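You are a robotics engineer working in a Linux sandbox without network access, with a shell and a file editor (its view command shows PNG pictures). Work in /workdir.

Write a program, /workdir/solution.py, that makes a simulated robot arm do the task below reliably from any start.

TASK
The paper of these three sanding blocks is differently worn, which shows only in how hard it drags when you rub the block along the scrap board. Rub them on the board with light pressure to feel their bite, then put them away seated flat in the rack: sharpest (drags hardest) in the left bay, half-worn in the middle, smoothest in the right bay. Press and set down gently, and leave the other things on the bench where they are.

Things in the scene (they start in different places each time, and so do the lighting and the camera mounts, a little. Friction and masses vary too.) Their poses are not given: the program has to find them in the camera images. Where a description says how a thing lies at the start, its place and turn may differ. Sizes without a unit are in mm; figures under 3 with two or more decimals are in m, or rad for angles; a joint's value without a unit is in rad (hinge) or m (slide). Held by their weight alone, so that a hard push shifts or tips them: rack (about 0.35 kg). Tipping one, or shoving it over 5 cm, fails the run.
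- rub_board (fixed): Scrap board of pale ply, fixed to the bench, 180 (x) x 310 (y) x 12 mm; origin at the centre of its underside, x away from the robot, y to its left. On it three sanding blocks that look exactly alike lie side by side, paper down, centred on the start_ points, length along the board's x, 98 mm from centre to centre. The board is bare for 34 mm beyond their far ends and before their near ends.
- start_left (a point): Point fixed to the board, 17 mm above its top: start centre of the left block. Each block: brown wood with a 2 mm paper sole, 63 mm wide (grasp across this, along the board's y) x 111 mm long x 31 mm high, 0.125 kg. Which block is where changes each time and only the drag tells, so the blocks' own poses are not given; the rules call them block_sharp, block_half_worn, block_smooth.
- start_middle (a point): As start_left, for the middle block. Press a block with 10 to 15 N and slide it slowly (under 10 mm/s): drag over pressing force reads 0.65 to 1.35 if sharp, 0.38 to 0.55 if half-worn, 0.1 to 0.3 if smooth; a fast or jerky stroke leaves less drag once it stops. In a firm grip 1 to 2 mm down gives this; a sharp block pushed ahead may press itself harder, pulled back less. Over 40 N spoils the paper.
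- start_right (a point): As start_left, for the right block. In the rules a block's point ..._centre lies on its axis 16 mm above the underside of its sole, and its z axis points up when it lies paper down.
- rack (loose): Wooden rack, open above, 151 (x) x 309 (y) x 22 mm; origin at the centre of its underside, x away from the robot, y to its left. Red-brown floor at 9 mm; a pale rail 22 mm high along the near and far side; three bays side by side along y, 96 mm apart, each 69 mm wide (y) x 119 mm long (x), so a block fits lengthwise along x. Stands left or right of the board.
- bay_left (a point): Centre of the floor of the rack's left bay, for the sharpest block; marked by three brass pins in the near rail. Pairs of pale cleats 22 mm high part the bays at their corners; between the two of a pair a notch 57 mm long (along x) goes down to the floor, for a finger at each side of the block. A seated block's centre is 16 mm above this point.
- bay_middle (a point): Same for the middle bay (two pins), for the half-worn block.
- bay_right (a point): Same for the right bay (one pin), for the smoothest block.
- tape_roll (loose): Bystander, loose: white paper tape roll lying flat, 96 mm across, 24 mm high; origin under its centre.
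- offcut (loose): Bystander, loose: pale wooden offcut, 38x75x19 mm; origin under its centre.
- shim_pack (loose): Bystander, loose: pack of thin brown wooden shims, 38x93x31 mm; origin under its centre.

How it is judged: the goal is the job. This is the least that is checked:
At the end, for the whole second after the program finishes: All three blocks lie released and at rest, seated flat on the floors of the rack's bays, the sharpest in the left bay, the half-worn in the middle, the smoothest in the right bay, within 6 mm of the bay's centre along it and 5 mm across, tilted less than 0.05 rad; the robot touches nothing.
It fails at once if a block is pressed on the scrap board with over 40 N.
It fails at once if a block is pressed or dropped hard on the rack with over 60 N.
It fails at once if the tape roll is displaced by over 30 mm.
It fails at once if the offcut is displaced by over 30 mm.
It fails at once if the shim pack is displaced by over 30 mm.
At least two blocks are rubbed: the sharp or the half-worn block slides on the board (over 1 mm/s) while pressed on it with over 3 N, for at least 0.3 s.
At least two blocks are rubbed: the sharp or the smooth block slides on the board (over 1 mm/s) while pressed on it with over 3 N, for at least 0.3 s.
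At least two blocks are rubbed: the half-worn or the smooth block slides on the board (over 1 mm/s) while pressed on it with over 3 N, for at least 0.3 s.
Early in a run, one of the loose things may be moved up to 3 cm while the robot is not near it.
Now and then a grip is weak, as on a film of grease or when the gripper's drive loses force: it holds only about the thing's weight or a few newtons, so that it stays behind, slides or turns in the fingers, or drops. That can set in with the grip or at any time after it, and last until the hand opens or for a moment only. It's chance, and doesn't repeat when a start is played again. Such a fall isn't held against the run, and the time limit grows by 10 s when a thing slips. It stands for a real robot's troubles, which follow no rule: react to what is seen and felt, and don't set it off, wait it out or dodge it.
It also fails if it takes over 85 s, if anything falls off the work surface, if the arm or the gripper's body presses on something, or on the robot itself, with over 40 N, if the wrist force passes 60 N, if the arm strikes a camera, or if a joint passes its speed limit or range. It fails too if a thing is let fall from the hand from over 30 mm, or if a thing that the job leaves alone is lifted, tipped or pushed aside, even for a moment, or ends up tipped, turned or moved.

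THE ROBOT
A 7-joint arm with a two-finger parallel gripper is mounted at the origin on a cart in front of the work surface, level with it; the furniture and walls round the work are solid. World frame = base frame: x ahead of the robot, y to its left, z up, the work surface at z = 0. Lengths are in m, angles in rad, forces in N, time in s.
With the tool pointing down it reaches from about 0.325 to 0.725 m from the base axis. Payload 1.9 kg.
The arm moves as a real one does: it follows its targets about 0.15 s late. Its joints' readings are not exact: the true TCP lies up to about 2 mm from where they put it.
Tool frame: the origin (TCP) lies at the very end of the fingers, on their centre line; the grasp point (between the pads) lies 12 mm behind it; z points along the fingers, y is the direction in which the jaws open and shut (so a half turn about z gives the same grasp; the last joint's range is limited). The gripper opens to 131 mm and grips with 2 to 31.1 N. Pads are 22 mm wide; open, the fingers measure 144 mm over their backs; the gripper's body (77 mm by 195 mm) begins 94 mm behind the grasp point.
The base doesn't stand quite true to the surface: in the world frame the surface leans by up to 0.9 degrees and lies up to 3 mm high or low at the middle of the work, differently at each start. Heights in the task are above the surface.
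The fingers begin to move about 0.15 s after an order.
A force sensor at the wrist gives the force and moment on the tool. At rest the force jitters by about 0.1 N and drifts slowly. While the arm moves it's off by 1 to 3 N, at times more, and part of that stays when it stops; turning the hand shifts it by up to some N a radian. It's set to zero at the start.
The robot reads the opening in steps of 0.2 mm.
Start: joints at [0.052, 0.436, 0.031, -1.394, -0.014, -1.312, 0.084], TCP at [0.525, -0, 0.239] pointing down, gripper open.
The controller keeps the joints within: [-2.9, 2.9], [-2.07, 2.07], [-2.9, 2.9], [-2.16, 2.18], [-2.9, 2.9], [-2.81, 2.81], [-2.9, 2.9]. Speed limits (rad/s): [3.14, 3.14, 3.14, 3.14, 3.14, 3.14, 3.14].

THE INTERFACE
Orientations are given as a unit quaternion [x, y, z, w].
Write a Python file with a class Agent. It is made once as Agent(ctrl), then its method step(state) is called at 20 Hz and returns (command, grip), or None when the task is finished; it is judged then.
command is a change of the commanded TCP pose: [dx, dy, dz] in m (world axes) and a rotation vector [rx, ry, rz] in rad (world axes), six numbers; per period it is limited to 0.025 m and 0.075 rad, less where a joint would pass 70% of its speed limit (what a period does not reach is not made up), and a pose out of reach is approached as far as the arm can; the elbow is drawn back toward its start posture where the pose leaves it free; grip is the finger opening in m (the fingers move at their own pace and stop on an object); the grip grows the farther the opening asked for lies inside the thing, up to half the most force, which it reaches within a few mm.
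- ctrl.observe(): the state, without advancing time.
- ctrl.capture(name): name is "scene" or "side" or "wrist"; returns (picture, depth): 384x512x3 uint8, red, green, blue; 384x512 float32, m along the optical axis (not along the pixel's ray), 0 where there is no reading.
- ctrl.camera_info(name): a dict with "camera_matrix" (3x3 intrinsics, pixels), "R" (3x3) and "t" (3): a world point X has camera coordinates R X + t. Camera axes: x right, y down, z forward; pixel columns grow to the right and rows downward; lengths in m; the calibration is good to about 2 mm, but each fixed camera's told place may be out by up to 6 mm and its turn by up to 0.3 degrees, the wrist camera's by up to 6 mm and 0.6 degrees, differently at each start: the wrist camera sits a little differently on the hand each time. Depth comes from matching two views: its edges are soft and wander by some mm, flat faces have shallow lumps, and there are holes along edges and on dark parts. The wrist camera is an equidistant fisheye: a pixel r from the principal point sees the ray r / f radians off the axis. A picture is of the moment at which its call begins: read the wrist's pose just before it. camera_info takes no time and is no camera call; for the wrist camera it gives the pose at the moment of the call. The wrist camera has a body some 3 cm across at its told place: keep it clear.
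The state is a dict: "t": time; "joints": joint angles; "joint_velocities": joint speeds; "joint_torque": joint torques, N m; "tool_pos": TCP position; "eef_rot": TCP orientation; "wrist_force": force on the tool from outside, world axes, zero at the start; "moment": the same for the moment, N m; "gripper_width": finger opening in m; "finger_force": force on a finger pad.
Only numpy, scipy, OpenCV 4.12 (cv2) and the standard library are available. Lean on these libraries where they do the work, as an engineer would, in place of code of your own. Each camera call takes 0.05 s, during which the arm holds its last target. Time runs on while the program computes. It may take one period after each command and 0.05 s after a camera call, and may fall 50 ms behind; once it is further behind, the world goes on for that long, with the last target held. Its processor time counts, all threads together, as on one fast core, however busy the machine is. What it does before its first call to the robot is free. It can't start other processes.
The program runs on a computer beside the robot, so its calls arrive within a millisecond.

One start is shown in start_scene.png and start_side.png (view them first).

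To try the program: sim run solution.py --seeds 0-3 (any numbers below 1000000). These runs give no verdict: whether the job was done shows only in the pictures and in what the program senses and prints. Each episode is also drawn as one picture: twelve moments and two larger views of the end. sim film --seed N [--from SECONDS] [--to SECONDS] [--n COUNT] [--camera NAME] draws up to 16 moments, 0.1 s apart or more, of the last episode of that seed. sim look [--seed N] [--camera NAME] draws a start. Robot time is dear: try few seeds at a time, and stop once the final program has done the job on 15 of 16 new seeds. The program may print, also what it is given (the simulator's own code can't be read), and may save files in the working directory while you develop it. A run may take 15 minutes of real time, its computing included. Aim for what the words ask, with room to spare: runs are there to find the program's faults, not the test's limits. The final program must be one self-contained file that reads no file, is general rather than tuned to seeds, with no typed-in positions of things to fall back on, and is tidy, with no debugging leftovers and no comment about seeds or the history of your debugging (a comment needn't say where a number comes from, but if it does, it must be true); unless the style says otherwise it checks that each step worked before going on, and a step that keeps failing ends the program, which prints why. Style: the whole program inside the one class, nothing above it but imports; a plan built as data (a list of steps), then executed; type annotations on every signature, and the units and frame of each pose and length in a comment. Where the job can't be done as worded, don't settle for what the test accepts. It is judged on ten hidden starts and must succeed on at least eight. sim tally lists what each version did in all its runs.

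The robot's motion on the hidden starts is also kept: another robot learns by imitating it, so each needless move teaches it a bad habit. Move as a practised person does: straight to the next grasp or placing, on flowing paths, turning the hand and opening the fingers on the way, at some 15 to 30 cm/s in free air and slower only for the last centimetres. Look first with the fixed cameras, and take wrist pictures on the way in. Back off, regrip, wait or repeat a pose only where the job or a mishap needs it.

View /workdir/start_scene.png

View /workdir/start_side.png

```bash
cd /workdir; ls -la; sim --help; python3 -V; nproc
```

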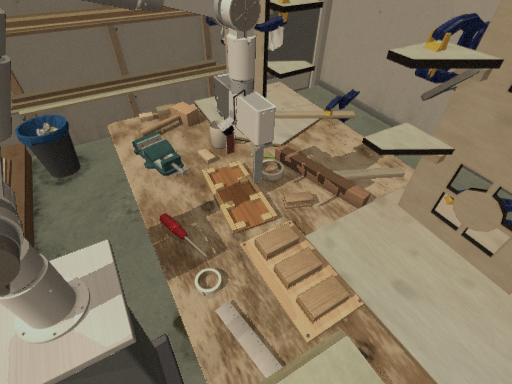

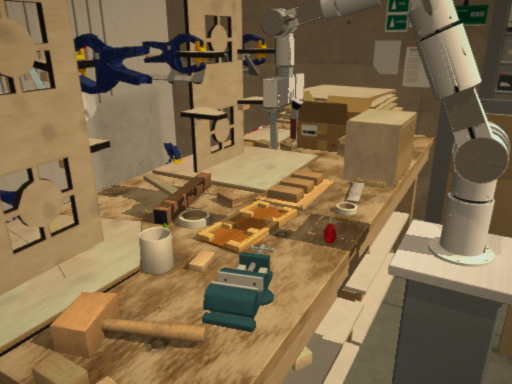

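```text
total 588
drwxr-xr-x  3 agent agent   4096 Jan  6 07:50 .
drwxr-xr-x 23 root  root    4096 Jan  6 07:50 ..
drwxr-xr-x  2 agent agent   4096 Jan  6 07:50 pics
-rw-r--r--  1 agent agent 322900 Jan  1  1970 start_scene.png
-rw-r--r--  1 agent agent 264996 Jan  1  1970 start_side.png
usage: sim [-h] {run,look,film,tally} ...

positional arguments:
  {run,look,film,tally}

options:
  -h, --help            show this help message and exit
Python 3.13.15
4
```

```bash
cd /workdir; sim run --help; sim look --help; sim film --help; mkdir -p d; cat > probe.py <<'E'
import numpy as np, pickle, os, time
class Agent:
    def __init__(s, ctrl):
        s.c=ctrl
    def step(s, st):
        out={'st':st}
        for n in ['scene','side','wrist']:
            i=s.c.camera_info(n); p,d=s.c.capture(n); out[n]=(p,d,i)
        print(st, out['wrist'][2], out['scene'][2],out['side'][2])
        k=len(os.listdir('d'))
        pickle.dump(out,open(f'd/s{k}.pkl','wb'))
        return None
E
sim run probe.py --seeds 0-5; ls d pics
```

```text
usage: sim run [-h] [--seeds SEEDS] [--film] program

positional arguments:
  program

options:
  -h, --help     show this help message and exit
  --seeds SEEDS
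  --film
usage: sim look [-h] [--seed SEED] [--camera CAMERA]

options:
  -h, --help       show this help message and exit
  --seed SEED
  --camera CAMERA
usage: sim film [-h] [--seed SEED] [--from START] [--to STOP] [--n N]
                [--camera CAMERA]

options:
  -h, --help       show this help message and exit
  --seed SEED
  --from START
  --to STOP
  --n N
  --camera CAMERA
seed 0: ran (1.45 s)
  peaks (forces smoothed over 0.04 s; joint_speed as a share of its limit): {'wrist_N': 0.2, 'joint_speed': 0.0}
  printed:
    {'t': 0.0, 'joints': array([ 0.05180708,  0.44484393,  0.03294124, -1.39997932, -0.01181561,
           -1.31247269,  0.08375368]), 'joint_velocities': array([-0.0026764 , -0.01066699, -0.00459524,  0.00545613, -0.00200827,
            0.00308048,  0.00053187]), 'joint_torque': array([-3.14476431e-01, -2.43534919e+01, -1.74106028e+00,  8.78738884e+00,
           -6.42965495e-01,  4.88760113e-03,  1.53507746e-02]), 'tool_pos': array([0.52188575, 0.0011936 , 0.23144715]), 'eef_rot': array([ 9.99968998e-01,  5.03645881e-04, -7.82290239e-03, -7.43121701e-04]), 'wrist_force': array([0., 0., 0.]), 'moment': array([-0.00150987, -0.00097664, -0.00227108]), 'finger_force': 0.0, 'gripper_width': 0.131165} {'camera_matrix': array([[297.31863964,   0.        , 254.43130131],
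           [  0.        , 297.31863964, 187.64352602],
           [  0.        ,   0.        ,   1.        ]]), 'R': array([[-5.11060180e-04, -9.99999639e-01, -6.79018804e-04],
           [-9.61461280e-01,  3.04675119e-04,  2.74940200e-01],
           [-2.74939894e-01,  7.93361277e-04, -9.61461089e-01]]), 't': array([0.01066467, 0.46658237, 0.55850977])} {'camera_matrix': array([[287.14987236,   0.        , 253.39103139],
           [  0.        , 287.14987236, 194.34252531],
           [  0.        ,   0.        ,   1.        ]]), 'R': array([[ 0.84737777, -0.53014786, -0.0299026 ],
           [-0.37347354, -0.55502867, -0.74327699],
           [ 0.3774499 ,  0.64100423, -0.66831515]]), 't': array([-0.45744837,  0.28250029,  0.67348662])} {'camera_matrix': array([[422.33633266,   0.        , 251.612012  ],
           [  0.        , 422.33633266, 195.54148543],
           [  0.        ,   0.        ,   1.        ]]), 'R': array([[-0.8708512 , -0.49120796, -0.01824628],
           [-0.15979074,  0.318003  , -0.93452716],
           [ 0.46484955, -0.81091851, -0.35542378]]), 't': array([0.53342255, 0.1239436 , 1.12558408])}
seed 1: ran (1.45 s)
  peaks (forces smoothed over 0.04 s; joint_speed as a share of its limit): {'wrist_N': 0.05, 'joint_speed': 0.0}
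  printed:
    {'t': 0.0, 'joints': array([ 0.05176982,  0.43573318,  0.03277947, -1.39993179, -0.01181334,
           -1.31247423,  0.08368419]), 'joint_velocities': array([-0.00289682, -0.00015157,  0.00144873,  0.00218976,  0.00073819,
            0.00194936,  0.00112078]), 'joint_torque': array([-8.22417557e-02, -2.54997938e+01, -1.60771554e+00,  8.79905961e+00,
           -6.36000053e-01,  4.41472354e-02,  1.49846868e-02]), 'tool_pos': array([0.52233047, 0.00111858, 0.23622156]), 'eef_rot': array([ 9.99994173e-01,  4.50951717e-04, -3.24889835e-03, -9.45984511e-04]), 'wrist_force': array([0., 0., 0.]), 'moment': array([ 0.00224112, -0.00512759,  0.00151705]), 'finger_force': 0.0, 'gripper_width': 0.131165} {'camera_matrix': array([[297.31863964,   0.        , 254.43130131],
           [  0.        , 297.31863964, 187.64352602],
           [  0.        ,   0.        ,   1.        ]]), 'R': array([[-6.54217055e-04, -9.99999159e-01, -1.11950581e-03],
           [-9.63907839e-01,  3.32552563e-04,  2.66235925e-01],
           [-2.66235329e-01,  1.25327651e-03, -9.63907246e-01]]), 't': array([0.01078947, 0.46901281, 0.5592337 ])} {'camera_matrix': array([[287.14987236,   0.        , 253.39103139],
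           [  0.        , 287.14987236, 194.34252531],
           [  0.        ,   0.        ,   1.        ]]), 'R': array([[ 0.84639461, -0.53240767, -0.0125792 ],
           [-0.36696229, -0.56593464, -0.73827952],
           [ 0.38594668,  0.6294919 , -0.67437757]]), 't': array([-0.47692125,  0.30148102,  0.65098751])} {'camera_matrix': array([[422.33633266,   0.        , 251.612012  ],
           [  0.        , 422.33633266, 195.54148543],
           [  0.        ,   0.        ,   1.        ]]), 'R': array([[-0.87931709, -0.47621759,  0.0042734 ],
           [-0.18148961,  0.32679034, -0.9275072 ],
           [ 0.44029874, -0.81634851, -0.37378087]]), 't': array([0.53006762, 0.12727211, 1.14450367])}
seed 2: ran (1.45 s)
  peaks (forces smoothed over 0.04 s; joint_speed as a share of its limit): {'wrist_N': 0.06, 'joint_speed': 0.0}
  printed:
    {'t': 0.0, 'joints': array([ 0.05190994,  0.43573706,  0.03291528, -1.39377592, -0.01179993,
           -1.31242968,  0.0837085 ]), 'joint_velocities': array([ 0.0002589 ,  0.00066473,  0.00055597, -0.00093764,  0.00033888,
           -0.00044408,  0.00026766]), 'joint_torque': array([-2.45779783e-01, -2.59845752e+01, -1.77590854e+00,  9.74370953e+00,
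           -6.62452525e-01,  3.46618985e-02, -2.71595399e-03]), 'tool_pos': array([0.52499058, 0.00145169, 0.23830379]), 'eef_rot': array([ 9.99999087e-01,  5.29816003e-04, -1.63256131e-04, -1.23207800e-03]), 'wrist_force': array([0., 0., 0.]), 'moment': array([ 0.00056442,  0.00294461, -0.00160375]), 'finger_force': 0.0, 'gripper_width': 0.131165} {'camera_matrix': array([[297.31863964,   0.        , 254.43130131],
           [  0.        , 297.31863964, 187.64352602],
           [  0.        ,   0.        ,   1.        ]]), 'R': array([[-5.62644270e-04, -9.99998370e-01, -1.71550790e-03],
           [-9.65525471e-01,  9.66861088e-05,  2.60308579e-01],
           [-2.60307988e-01,  1.80282770e-03, -9.65523952e-01]]), 't': array([0.01118555, 0.47327454, 0.55921894])} {'camera_matrix': array([[287.14987236,   0.        , 253.39103139],
           [  0.        , 287.14987236, 194.34252531],
           [  0.        ,   0.        ,   1.        ]]), 'R': array([[ 8.52430767e-01, -5.22840089e-01, -1.69667004e-04],
           [-3.50819240e-01, -5.71729839e-01, -7.41654132e-01],
           [ 3.87669509e-01,  6.32268323e-01, -6.70782468e-01]]), 't': array([-0.46938111,  0.2664172 ,  0.67378888])} {'camera_matrix': array([[422.33633266,   0.        , 251.612012  ],
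           [  0.        , 422.33633266, 195.54148543],
           [  0.        ,   0.        ,   1.        ]]), 'R': array([[-0.86707567, -0.49715778, -0.0318422 ],
           [-0.15639109,  0.33232826, -0.93010739],
           [ 0.47299218, -0.80149365, -0.36590479]]), 't': array([0.5656262 , 0.12358177, 1.1153368 ])}
seed 3: ran (1.45 s)
  peaks (forces smoothed over 0.04 s; joint_speed as a share of its limit): {'wrist_N': 0.05, 'joint_speed': 0.0}
  printed:
    {'t': 0.0, 'joints': array([ 0.05174557,  0.43572841,  0.03286607, -1.39981487, -0.01176836,
           -1.31234789,  0.08371837]), 'joint_velocities': array([-6.03723305e-04,  1.14967859e-03, -1.31617547e-03, -9.81044643e-04,
           -9.96466345e-04, -2.83822145e-03,  6.49339172e-05]), 'joint_torque': array([-7.77121047e-02, -2.62896987e+01, -1.75300504e+00,  8.64278501e+00,
           -6.45099298e-01, -3.88710732e-03,  1.86055128e-02]), 'tool_pos': array([0.52242807, 0.00117073, 0.23625737]), 'eef_rot': array([ 9.99994508e-01,  4.54422790e-04, -3.12812664e-03, -9.95906971e-04]), 'wrist_force': array([0., 0., 0.]), 'moment': array([-0.00149156, -0.00207354, -0.00317081]), 'finger_force': 0.0, 'gripper_width': 0.131165} {'camera_matrix': array([[297.31863964,   0.        , 254.43130131],
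           [  0.        , 297.31863964, 187.64352602],
           [  0.        ,   0.        ,   1.        ]]), 'R': array([[-6.05769952e-04, -9.99999123e-01, -1.17811254e-03],
           [-9.63969263e-01,  2.70550003e-04,  2.66013507e-01],
           [-2.66012955e-01,  1.29680727e-03, -9.63968581e-01]]), 't': array([0.01081282, 0.46918195, 0.5591822 ])} {'camera_matrix': array([[287.14987236,   0.        , 253.39103139],
           [  0.        , 287.14987236, 194.34252531],
           [  0.        ,   0.        ,   1.        ]]), 'R': array([[ 0.87081722, -0.4906118 ,  0.0312641 ],
           [-0.30395435, -0.58730856, -0.75012026],
           [ 0.38637952,  0.64371478, -0.66056199]]), 't': array([-0.47104105,  0.26393123,  0.66392312])} {'camera_matrix': array([[422.33633266,   0.        , 251.612012  ],
           [  0.        , 422.33633266, 195.54148543],
           [  0.        ,   0.        ,   1.        ]]), 'R': array([[-0.85333416, -0.52120642,  0.01283266],
           [-0.19785558,  0.30096625, -0.93288396],
           [ 0.48236291, -0.79860077, -0.35994838]]), 't': array([0.54454362, 0.13570426, 1.11689581])}
seed 4: ran (1.45 s)
  peaks (forces smoothed over 0.04 s; joint_speed as a share of its limit): {'wrist_N': 0.18, 'joint_speed': 0.0}
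  printed:
    {'t': 0.0, 'joints': array([ 0.05172981,  0.44478094,  0.03277616, -1.39998403, -0.0118219 ,
           -1.31245259,  0.08364237]), 'joint_velocities': array([-0.00054044, -0.01089766, -0.00342838,  0.00572989, -0.00171181,
           -0.00066834,  0.00019156]), 'joint_torque': array([-9.67959572e-03, -2.41075062e+01, -1.60322900e+00,  8.82677069e+00,
           -6.41580936e-01,  4.60280833e-02, -6.58528660e-03]), 'tool_pos': array([0.521882  , 0.00106985, 0.23148632]), 'eef_rot': array([ 9.99969372e-01,  4.46763527e-04, -7.78158436e-03, -7.08214641e-04]), 'wrist_force': array([0., 0., 0.]), 'moment': array([ 0.00588952, -0.0042301 ,  0.00632467]), 'finger_force': 0.0, 'gripper_width': 0.131165} {'camera_matrix': array([[297.31863964,   0.        , 254.43130131],
           [  0.        , 297.31863964, 187.64352602],
           [  0.        ,   0.        ,   1.        ]]), 'R': array([[-7.19004709e-04, -9.99999555e-01, -6.11295242e-04],
           [-9.61467975e-01,  5.23245111e-04,  2.74916459e-01],
           [-2.74916017e-01,  7.85407027e-04, -9.61467923e-01]]), 't': array([0.01063414, 0.46654795, 0.55853524])} {'camera_matrix': array([[287.14987236,   0.        , 253.39103139],
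           [  0.        , 287.14987236, 194.34252531],
           [  0.        ,   0.        ,   1.        ]]), 'R': array([[ 0.84810871, -0.5298088 , -0.0037752 ],
           [-0.37394325, -0.59352367, -0.7126683 ],
           [ 0.37533726,  0.6058319 , -0.70149102]]), 't': array([-0.47320818,  0.29088373,  0.67670371])} {'camera_matrix': array([[422.33633266,   0.        , 251.612012  ],
           [  0.        , 422.33633266, 195.54148543],
           [  0.        ,   0.        ,   1.        ]]), 'R': array([[-0.86057667, -0.50821803,  0.03349968],
           [-0.20768404,  0.2900979 , -0.93418978],
           [ 0.4650539 , -0.81089928, -0.35520026]]), 't': array([0.54114109, 0.16883533, 1.13623218])}
seed 5: ran (1.45 s)
  peaks (forces smoothed over 0.04 s; joint_speed as a share of its limit): {'wrist_N': 0.06, 'joint_speed': 0.0}
  printed:
    {'t': 0.0, 'joints': array([ 0.05192248,  0.43569811,  0.03287201, -1.39991733, -0.01177425,
           -1.31253581,  0.08363448]), 'joint_velocities': array([-0.00257146, -0.00231246, -0.00035813,  0.00034287,  0.00038054,
           -0.00383267, -0.00129781]), 'joint_torque': array([-4.17321829e-01, -2.58980316e+01, -1.78099611e+00,  8.70156353e+00,
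           -6.62056243e-01,  7.21007924e-03,  2.18495799e-02]), 'tool_pos': array([0.52232252, 0.00125575, 0.23623889]), 'eef_rot': array([ 9.99994038e-01,  5.89061482e-04, -3.25754961e-03, -9.82889703e-04]), 'wrist_force': array([0., 0., 0.]), 'moment': array([-0.00049773,  0.00133227,  0.00213564]), 'finger_force': 0.0, 'gripper_width': 0.131165} {'camera_matrix': array([[297.31863964,   0.        , 254.43130131],
           [  0.        , 297.31863964, 187.64352602],
           [  0.        ,   0.        ,   1.        ]]), 'R': array([[-4.56051308e-04, -9.99999201e-01, -1.17915648e-03],
           [-9.63918069e-01,  1.25705848e-04,  2.66199062e-01],
           [-2.66198701e-01,  1.25801067e-03, -9.63917356e-01]]), 't': array([0.01081743, 0.46904899, 0.55923142])} {'camera_matrix': array([[287.14987236,   0.        , 253.39103139],
           [  0.        , 287.14987236, 194.34252531],
           [  0.        ,   0.        ,   1.        ]]), 'R': array([[ 0.83341836, -0.55233987, -0.01828924],
           [-0.36933003, -0.53204835, -0.76191855],
           [ 0.41110724,  0.64175168, -0.64741457]]), 't': array([-0.46527293,  0.3176867 ,  0.63062979])} {'camera_matrix': array([[422.33633266,   0.        , 251.612012  ],
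           [  0.        , 422.33633266, 195.54148543],
           [  0.        ,   0.        ,   1.        ]]), 'R': array([[-0.87455771, -0.48416131, -0.027141  ],
           [-0.16083727,  0.34241755, -0.92567899],
           [ 0.4574715 , -0.80519442, -0.37733509]]), 't': array([0.55148837, 0.10830517, 1.11497051])}
6 run
d:
s0.pkl
s1.pkl
s2.pkl
s3.pkl
s4.pkl
s5.pkl

pics:
```

```bash
cd /workdir; cat > v.py <<'E'
import numpy as np, pickle, cv2
def cloud(p,d,i,fish=False):
    K=i['camera_matrix'];v,u=np.mgrid[:384,:512]
    x=(u-K[0,2])/K[0,0];y=(v-K[1,2])/K[1,1]
    if fish:
        r=np.hypot(x,y)+1e-9;s=np.tan(r)/r;x=x*s;y=y*s
    P=np.stack([x*d,y*d,d],-1)
    return (P-i['t'])@i['R']
def top(P,p,d,res=.002):
    m=(d>0)&(P[...,2]<.12)
    Q=P[m];c=p[m];o=np.argsort(Q[:,2]);Q=Q[o];c=c[o]
    r=((.9-Q[:,0])/res).astype(int);k=((.5-Q[:,1])/res).astype(int)
    H,W=int(.7/res),int(1/res)
    ok=(r>=0)&(r<H)&(k>=0)&(k<W)
    im=np.zeros((H,W,3),np.uint8);h=np.zeros((H,W,3),np.uint8)
    im[r[ok],k[ok]]=c[ok][:,::-1]
    h[r[ok],k[ok]]=cv2.applyColorMap(np.clip((Q[ok,2]+.01)/.07*255,0,255).astype(np.uint8)[:,None],cv2.COLORMAP_TURBO)[:,0]
    return im,h
if __name__=='__main__':
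  rows=[]
  for k in range(6):
    o=pickle.load(open(f'd/s{k}.pkl','rb'))
    rows.append(np.hstack([o[n][0][...,::-1] for n in ['scene','side','wrist']]))
  cv2.imwrite('a.png',np.vstack(rows[:3]));cv2.imwrite('b.png',np.vstack(rows[3:]))
  o=pickle.load(open(f'd/s0.pkl','rb'))
  cv2.imwrite('c.png',np.vstack([np.hstack(top(cloud(*o[n],n=='wrist'),*o[n][:2])) for n in ['scene','side','wrist']]))
E
python3 v.py; ls run
```

View /workdir/a.png

View /workdir/b.png

View /workdir/c.png

```text
ls: cannot access 'run': No such file or directory
```

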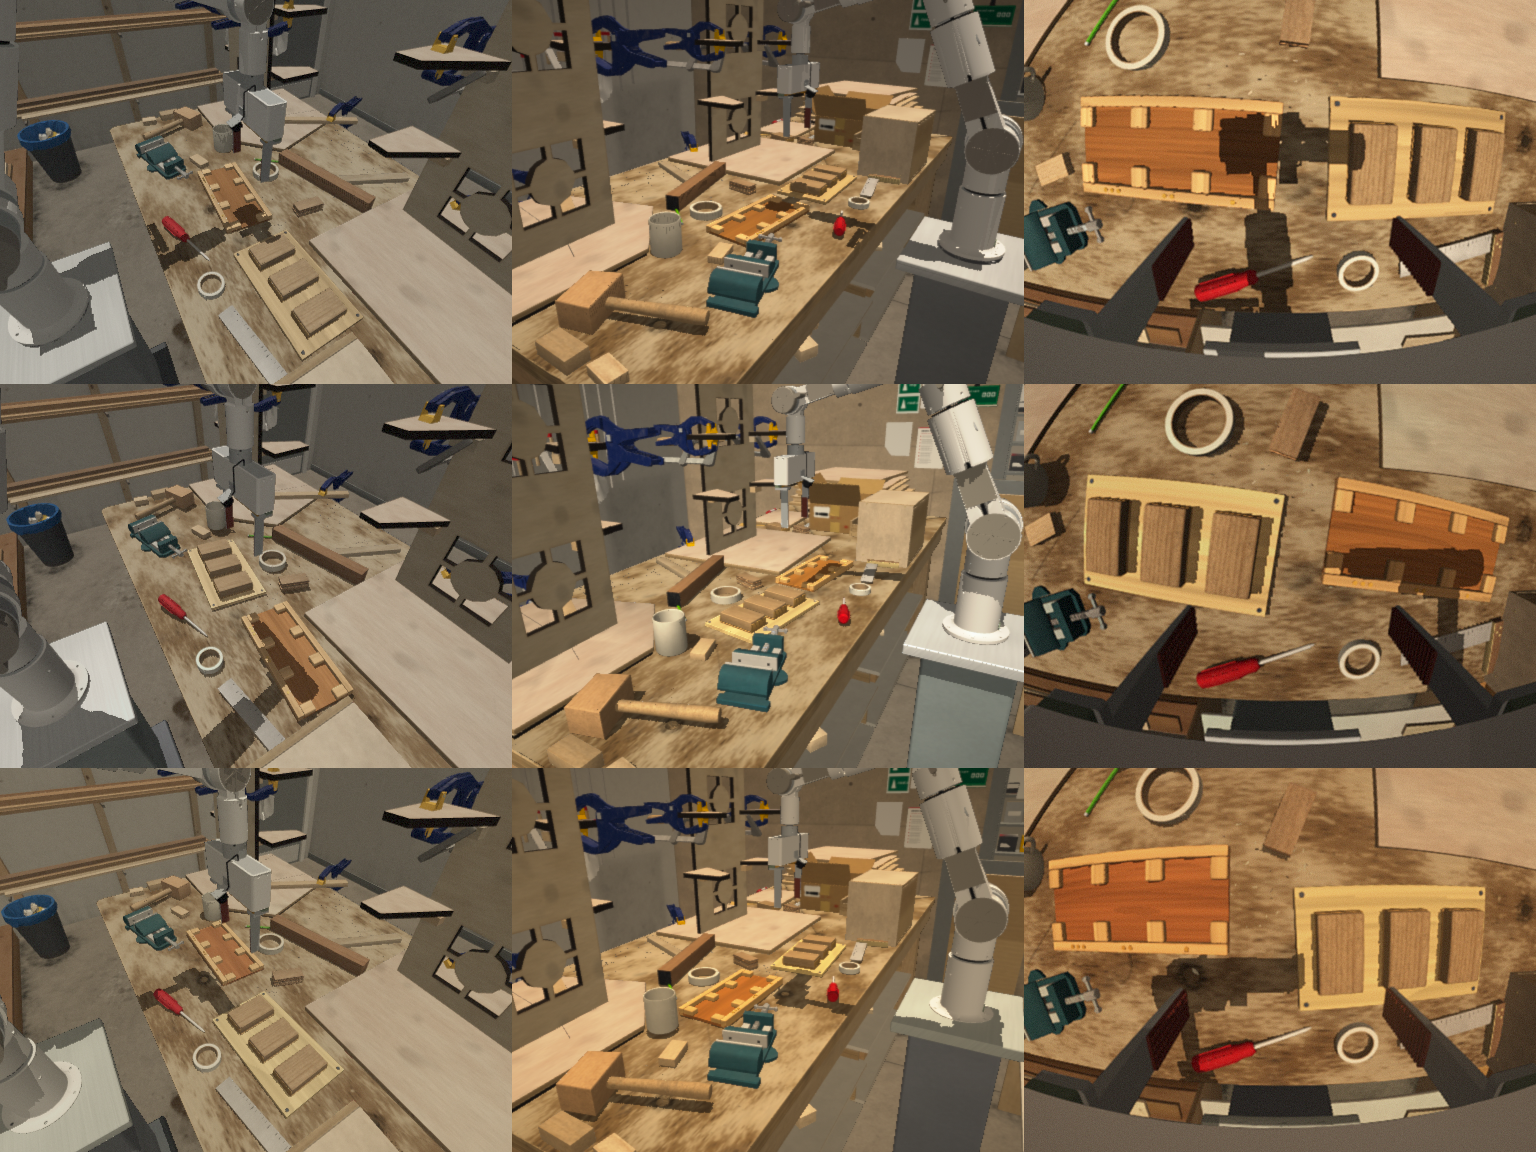

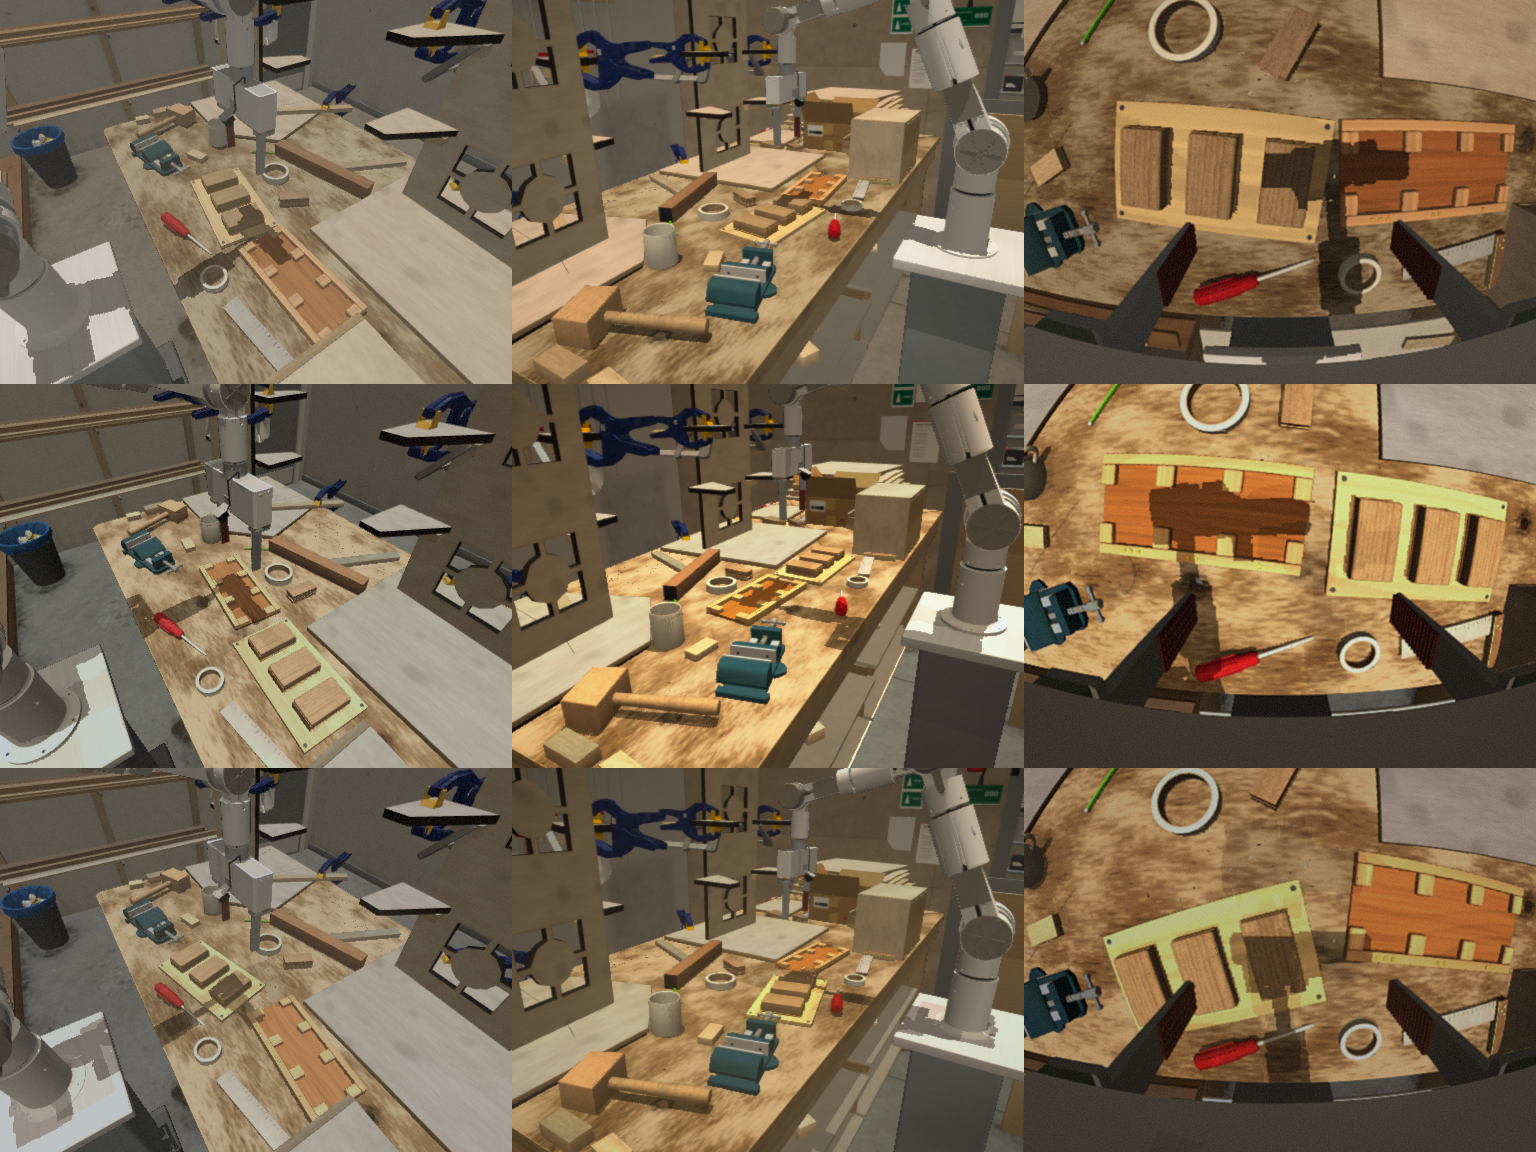

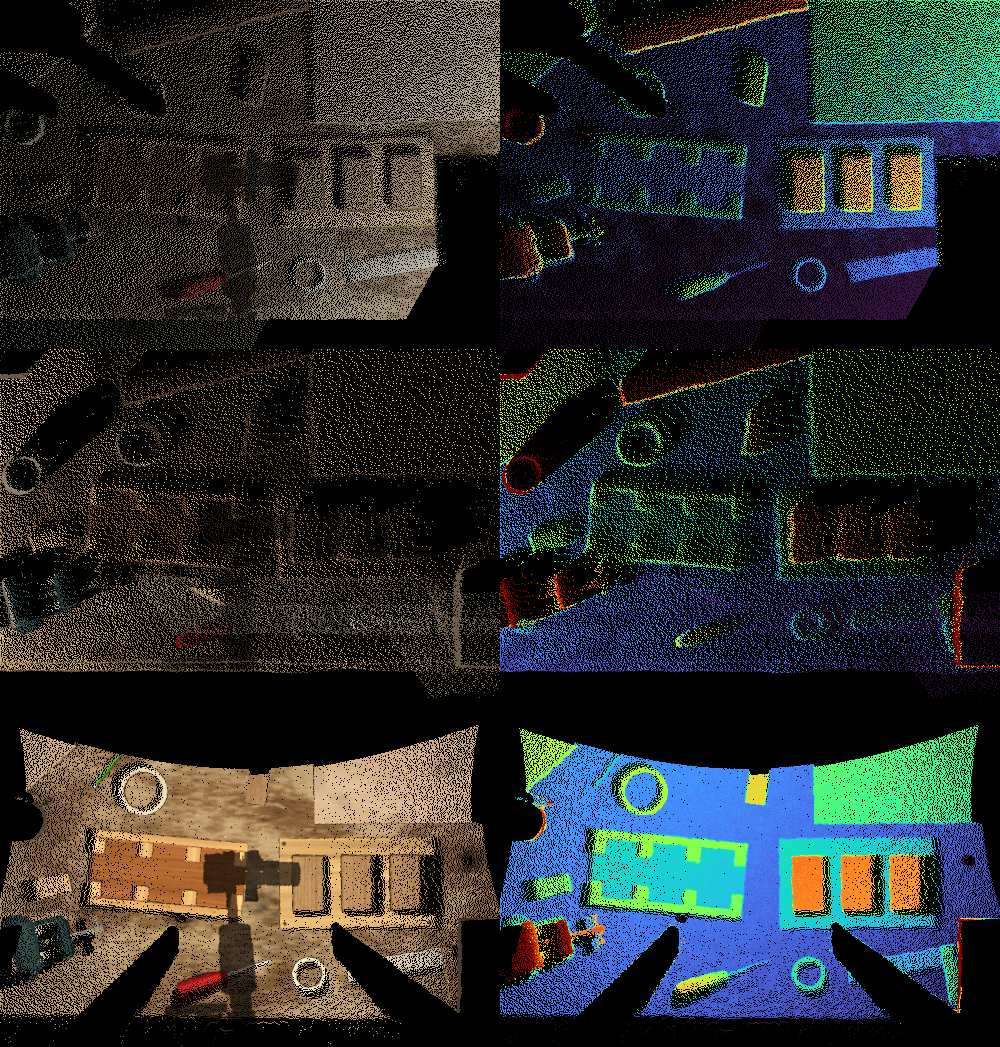

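```bash
cd /workdir; cat > t1.py <<'E'
import numpy as np, pickle, cv2, time
from scipy import ndimage
from v import cloud
def plane(P):
    Q=P[(P[:,0]>.3)&(P[:,0]<.75)&(abs(P[:,1])<.4)&(abs(P[:,2])<.03)]
    A=np.c_[Q[:,0]-.5,Q[:,1],np.ones(len(Q))];c=np.array([0,0,np.percentile(Q[:,2],25)])
    for tol in (.008,.006,.004,.004,.003,.003):
        m=abs(Q[:,2]-A@c)<tol;c=np.linalg.lstsq(A[m],Q[m,2],rcond=None)[0]
    return c,np.std((Q[:,2]-A@c)[m]),m.mean()
res=.004
def tmpl():
    x,y=np.meshgrid(np.arange(-25,26)*res,np.arange(-41,42)*res,indexing='ij')
    ax,ay=abs(x),abs(y)
    b=np.where((ax<.09)&(ay<.155),.012,0);b[(ax<.0555)&((ay<.0315)|(abs(ay-.098)<.0315))]=.043
    r=np.where((ax<.0755)&(ay<.1545),.022,0)
    r[(ay<.1545)&((ax<.0285)|((ax<.0595)&((ay<.0345)|(abs(ay-.096)<.0345))))]=.009
    return [cv2.GaussianBlur(a.astype(np.float32),(0,0),1) for a in (b,r[3:-3])]
ims=[]
for k in range(6):
    o=pickle.load(open(f'd/s{k}.pkl','rb'));row=[]
    for n in ['scene','side','wrist']:
        P=cloud(*o[n],n=='wrist')[o[n][1]>0];c,s,f=plane(P)
        h=P[:,2]-(P[:,0]-.5)*c[0]-P[:,1]*c[1]-c[2]
        i=np.round((P[:,0]-.25)/res).astype(int);j=np.round((P[:,1]+.5)/res).astype(int)
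        m=(i>=0)&(i<140)&(j>=0)&(j<250)&(h<.08)&(h>-.02)
        N=np.bincount(i[m]*250+j[m],minlength=35000).reshape(140,250);S=np.bincount(i[m]*250+j[m],h[m],35000).reshape(140,250)
        H=(S/np.maximum(N,1))[tuple(ndimage.distance_transform_edt(N==0,return_distances=False,return_indices=True))].astype(np.float32)
        out=[];t=time.time()
        for T in tmpl():
            best=(-9,)
            for a in np.arange(-36,37,3.):
                M=cv2.getRotationMatrix2D((125,70),a,1)
                r=cv2.matchTemplate(cv2.warpAffine(H,M,(250,140)),T,cv2.TM_CCOEFF_NORMED);_,v,_,l=cv2.minMaxLoc(r)
                p=cv2.invertAffineTransform(M)@[l[0]+T.shape[1]//2,l[1]+T.shape[0]//2,1]
                best=max(best,(v,.25+p[1]*res,p[0]*res-.5,-a))
            out.append(np.round(best,3))
        print(k,n,np.round(c*1000,1),round(s*1000,2),round(f,2),*out,round(time.time()-t,3))
        row.append(cv2.resize(cv2.applyColorMap(np.clip((H[::-1,::-1]+.005)/.06*255,0,255).astype(np.uint8),cv2.COLORMAP_TURBO),None,fx=2,fy=2))
    ims.append(np.hstack(row))
cv2.imwrite('a.png',np.vstack(ims))
E
python3 t1.py
```

View /workdir/a.png

```text
0 scene [17.6  1.1 -8. ] 1.37 0.47 [ 0.946  0.537 -0.208  3.   ] [ 0.814  0.552  0.167 -6.   ] 0.073
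0 side [16.6 -2.   3.8] 1.53 0.46 [ 0.794  0.537 -0.216  3.   ] [ 0.614  0.552  0.167 -6.   ] 0.065
0 wrist [10.   7.2 -0.7] 0.9 0.54 [ 0.954  0.53  -0.216 -0.   ] [ 0.904  0.548  0.167 -6.   ] 0.066
1 scene [ 4.3 14.8 -4. ] 1.32 0.47 [ 0.921  0.539  0.185 -9.   ] [ 0.834  0.541 -0.202 -6.   ] 0.076
1 side [10.9 13.4 -6. ] 1.44 0.48 [ 0.835  0.55   0.175 -9.   ] [ 0.713  0.553 -0.204 -6.   ] 0.067
1 wrist [ 0.9  4.2 -2.6] 0.9 0.53 [ 0.965  0.537  0.173 -9.   ] [ 0.9    0.532 -0.213 -6.   ] 0.066
2 scene [-10.4   2.6   0.8] 1.33 0.52 [ 0.961  0.515 -0.173  3.   ] [ 0.763  0.578  0.23  -3.   ] 0.068
2 side [-4.5 -2.1  2.8] 1.58 0.42 [ 0.814  0.511 -0.181  3.   ] [ 0.636  0.578  0.222 -3.   ] 0.067
2 wrist [-17.2   0.1   2.4] 0.9 0.56 [ 0.966  0.503 -0.174  3.   ] [ 0.882  0.574  0.234 -3.   ] 0.062
3 scene [-3.1 12.7  6.9] 1.34 0.46 [ 0.928  0.517  0.102 -6.   ] [ 0.603  0.729 -0.282  3.   ] 0.04
3 side [-0.3  8.1 -6.9] 1.43 0.49 [ 0.826  0.524  0.097 -6.   ] [ 0.594  0.733 -0.282  3.   ] 0.057
3 wrist [-4.3 15.   6.7] 0.89 0.56 [ 0.961  0.513  0.102 -6.   ] [ 0.907  0.518 -0.229  3.   ] 0.075
4 scene [ 0.7 10.4 -4.8] 1.35 0.48 [ 0.957  0.535 -0.213 -3.   ] [ 0.843  0.576  0.132 -6.   ] 0.065
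4 side [ 2.4 12.5 -1.3] 1.5 0.46 [ 0.787  0.538 -0.221 -3.   ] [ 0.735  0.576  0.128 -6.   ] 0.078
4 wrist [-1.8 10.5 -5.5] 0.9 0.52 [ 0.947  0.53  -0.224 -3.   ] [ 0.884  0.58   0.128 -6.   ] 0.053
5 scene [-10.2  -3.8   2.8] 1.34 0.46 [ 0.939  0.465  0.119 15.   ] [ 0.6    0.729 -0.274  3.   ] 0.079
5 side [-7.6  0.1 -3.6] 1.59 0.46 [ 0.827  0.477  0.106 15.   ] [ 0.57   0.557 -0.25  -3.   ] 0.058
5 wrist [-13.9  -2.2   0.1] 0.89 0.57 [ 0.902  0.467  0.111 15.   ] [ 0.894  0.545 -0.243 -6.   ] 0.065
```

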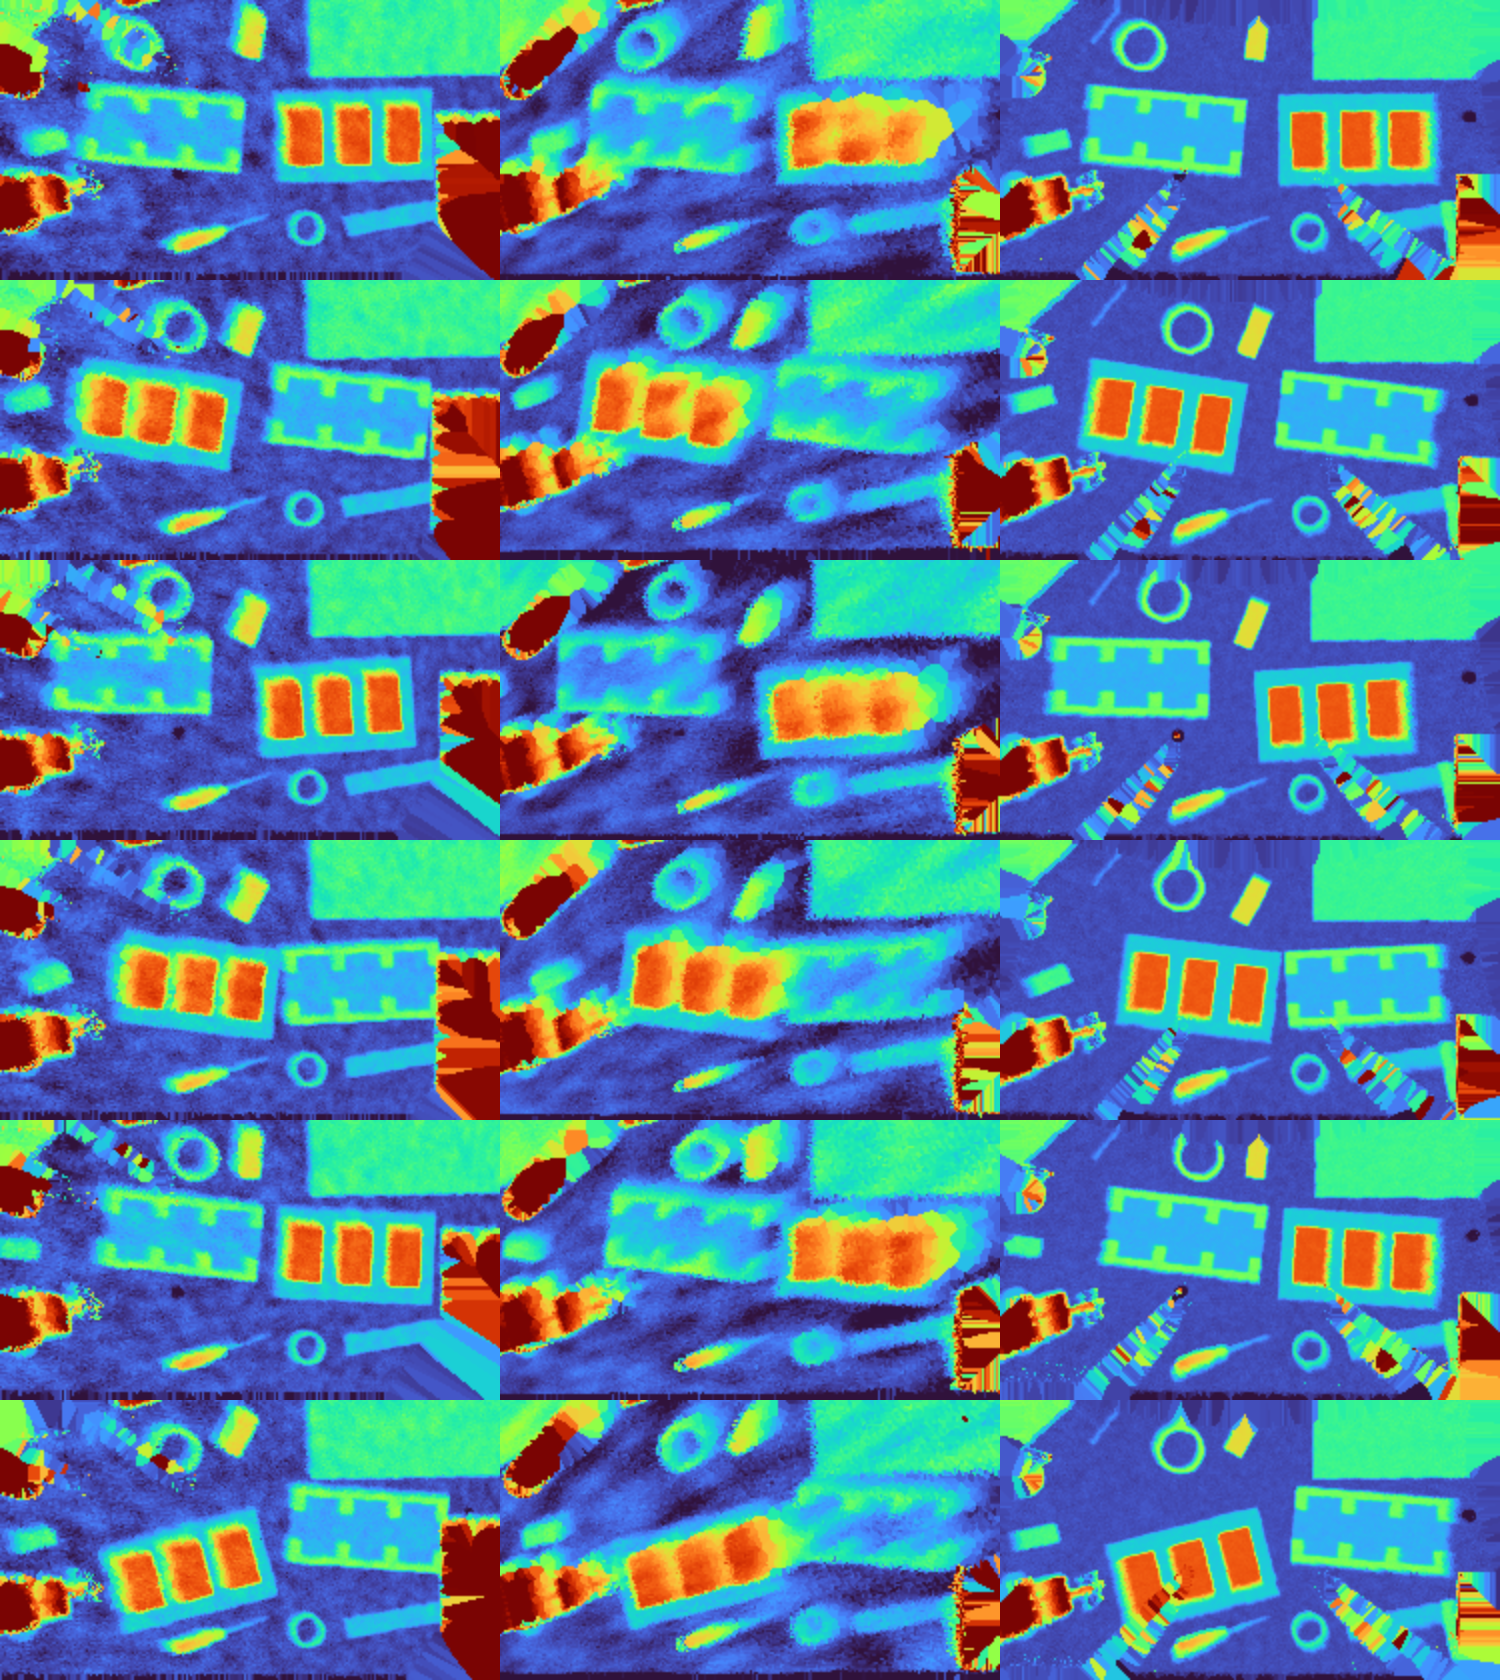

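```bash
cd /workdir; cat > probe2.py <<'E'
import numpy as np, pickle, os, time
from scipy.spatial.transform import Rotation as Rot
R0=Rot.from_rotvec([np.pi,0,0])
class Agent:
    def __init__(s, ctrl):
        s.c=ctrl; s.moves=[]; s.grip=.092; s.g=s.run(); s.log=[]; s.pics=[]; s.tag=''
        st=ctrl.observe(); s.cmd=s.pose(st); s.base=s.cmd.copy(); s.goal=s.cmd.copy()
    def pose(s,st): return np.r_[st['tool_pos'],(Rot.from_quat(st['eef_rot'])*R0.inv()).as_rotvec()]
    def glide(s,goal,T,lin=False):
        s.moves.append((s.st['t'],T,np.array(goal)-s.goal,lin)); s.goal=np.array(goal,float)
    def wait(s,T):
        t=s.st['t']+T-1e-6
        while s.st['t']<t: yield
    def pic(s,tag):
        st=s.c.observe(); i=s.c.camera_info('wrist'); p,d=s.c.capture('wrist'); s.pics.append((tag,st,p,d,i))
    def go(s,d,T,w=0,lin=False):
        s.glide(s.goal+np.r_[d,0,0,0],T,lin); yield from s.wait(T+w)
    def run(s):
        yaw=np.radians(-9);ex=np.array([np.cos(yaw),np.sin(yaw),0]);ey=np.array([-ex[1],ex[0],0])
        for k in (-1,0,1):
            s.tag='go'; s.grip=.092
            c=np.array([.539,.175,0])+k*.098*ey
            s.glide([*c[:2],.09,0,0,yaw],1.2); yield from s.wait(.8); s.pic('moving'); yield from s.wait(1.0); s.pic('above')
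            yield from s.go([0,0,-.072],.8,.4); s.pic('down')
            s.grip=.04; s.tag='close'; yield from s.wait(1); s.pic('held')
            s.tag='press';f0=s.st['wrist_force'][2]
            while s.st['wrist_force'][2]-f0<9 and s.goal[2]>.008:
                yield from s.go([0,0,-.0002],.05,0,True)
            yield from s.wait(.5)
            s.tag='back';yield from s.go(-.012*ex,1.5,.5,True)
            s.tag='fwd';yield from s.go(.016*ex,2,.5,True)
            s.tag='back2';yield from s.go(-.008*ex,1,.5,True); s.pic('rubbed')
            s.tag='lift';yield from s.go([0,0,.06],.7,.4); s.pic('lifted')
            if k==-1:
                g=s.goal.copy(); s.tag='carry'
                s.glide([.532,-.213,g[2],0,0,-.1],1.8); yield from s.wait(1.4); s.pic('rackmoving');yield from s.wait(1); s.pic('rack')
                yield from s.go([0,0,-.035],.7,.4); s.pic('racklow');yield from s.go([0,0,.035],.7)
                s.glide(g,1.8); yield from s.wait(2)
            s.tag='down';yield from s.go([0,0,-.057],1,.4); s.grip=.092; yield from s.wait(.7)
            yield from s.go([0,0,.07],.7)
    def step(s, st):
        s.st=st
        s.log.append((s.tag,s.cmd.copy(),s.pose(st),st))
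        try: next(s.g)
        except StopIteration:
            pickle.dump((s.log,s.pics),open('d/p2.pkl','wb')); return None
        t=s.c.observe()['t']+.05;p=s.base.copy()
        for t0,T,d,lin in s.moves:
            u=min(1,(t-t0)/T);p+=d*(u if lin else u**3*(10-15*u+6*u*u))
        dp=np.clip(p[:3]-s.cmd[:3],-.024,.024);dr=(Rot.from_rotvec(p[3:])*Rot.from_rotvec(s.cmd[3:]).inv()).as_rotvec()
        s.cmd=np.r_[s.cmd[:3]+dp,p[3:]]
        return np.r_[dp,dr],s.grip
E
sim run probe2.py --seeds 1; ls pics; python3 -c "import matplotlib; print('mpl')"
```

```text
seed 1: ran (54.95 s)
  peaks (forces smoothed over 0.04 s; joint_speed as a share of its limit): {'wrist_N': 28.35, 'joint_speed': 0.19}
seed 1 drawn, picture: /workdir/pics/film_7_1.png
1 run
film_7_1.png
Traceback (most recent call last):
  File "<string>", line 1, in <module>
    import matplotlib; print('mpl')
    ^^^^^^^^^^^^^^^^^
ModuleNotFoundError: No module named 'matplotlib'
```

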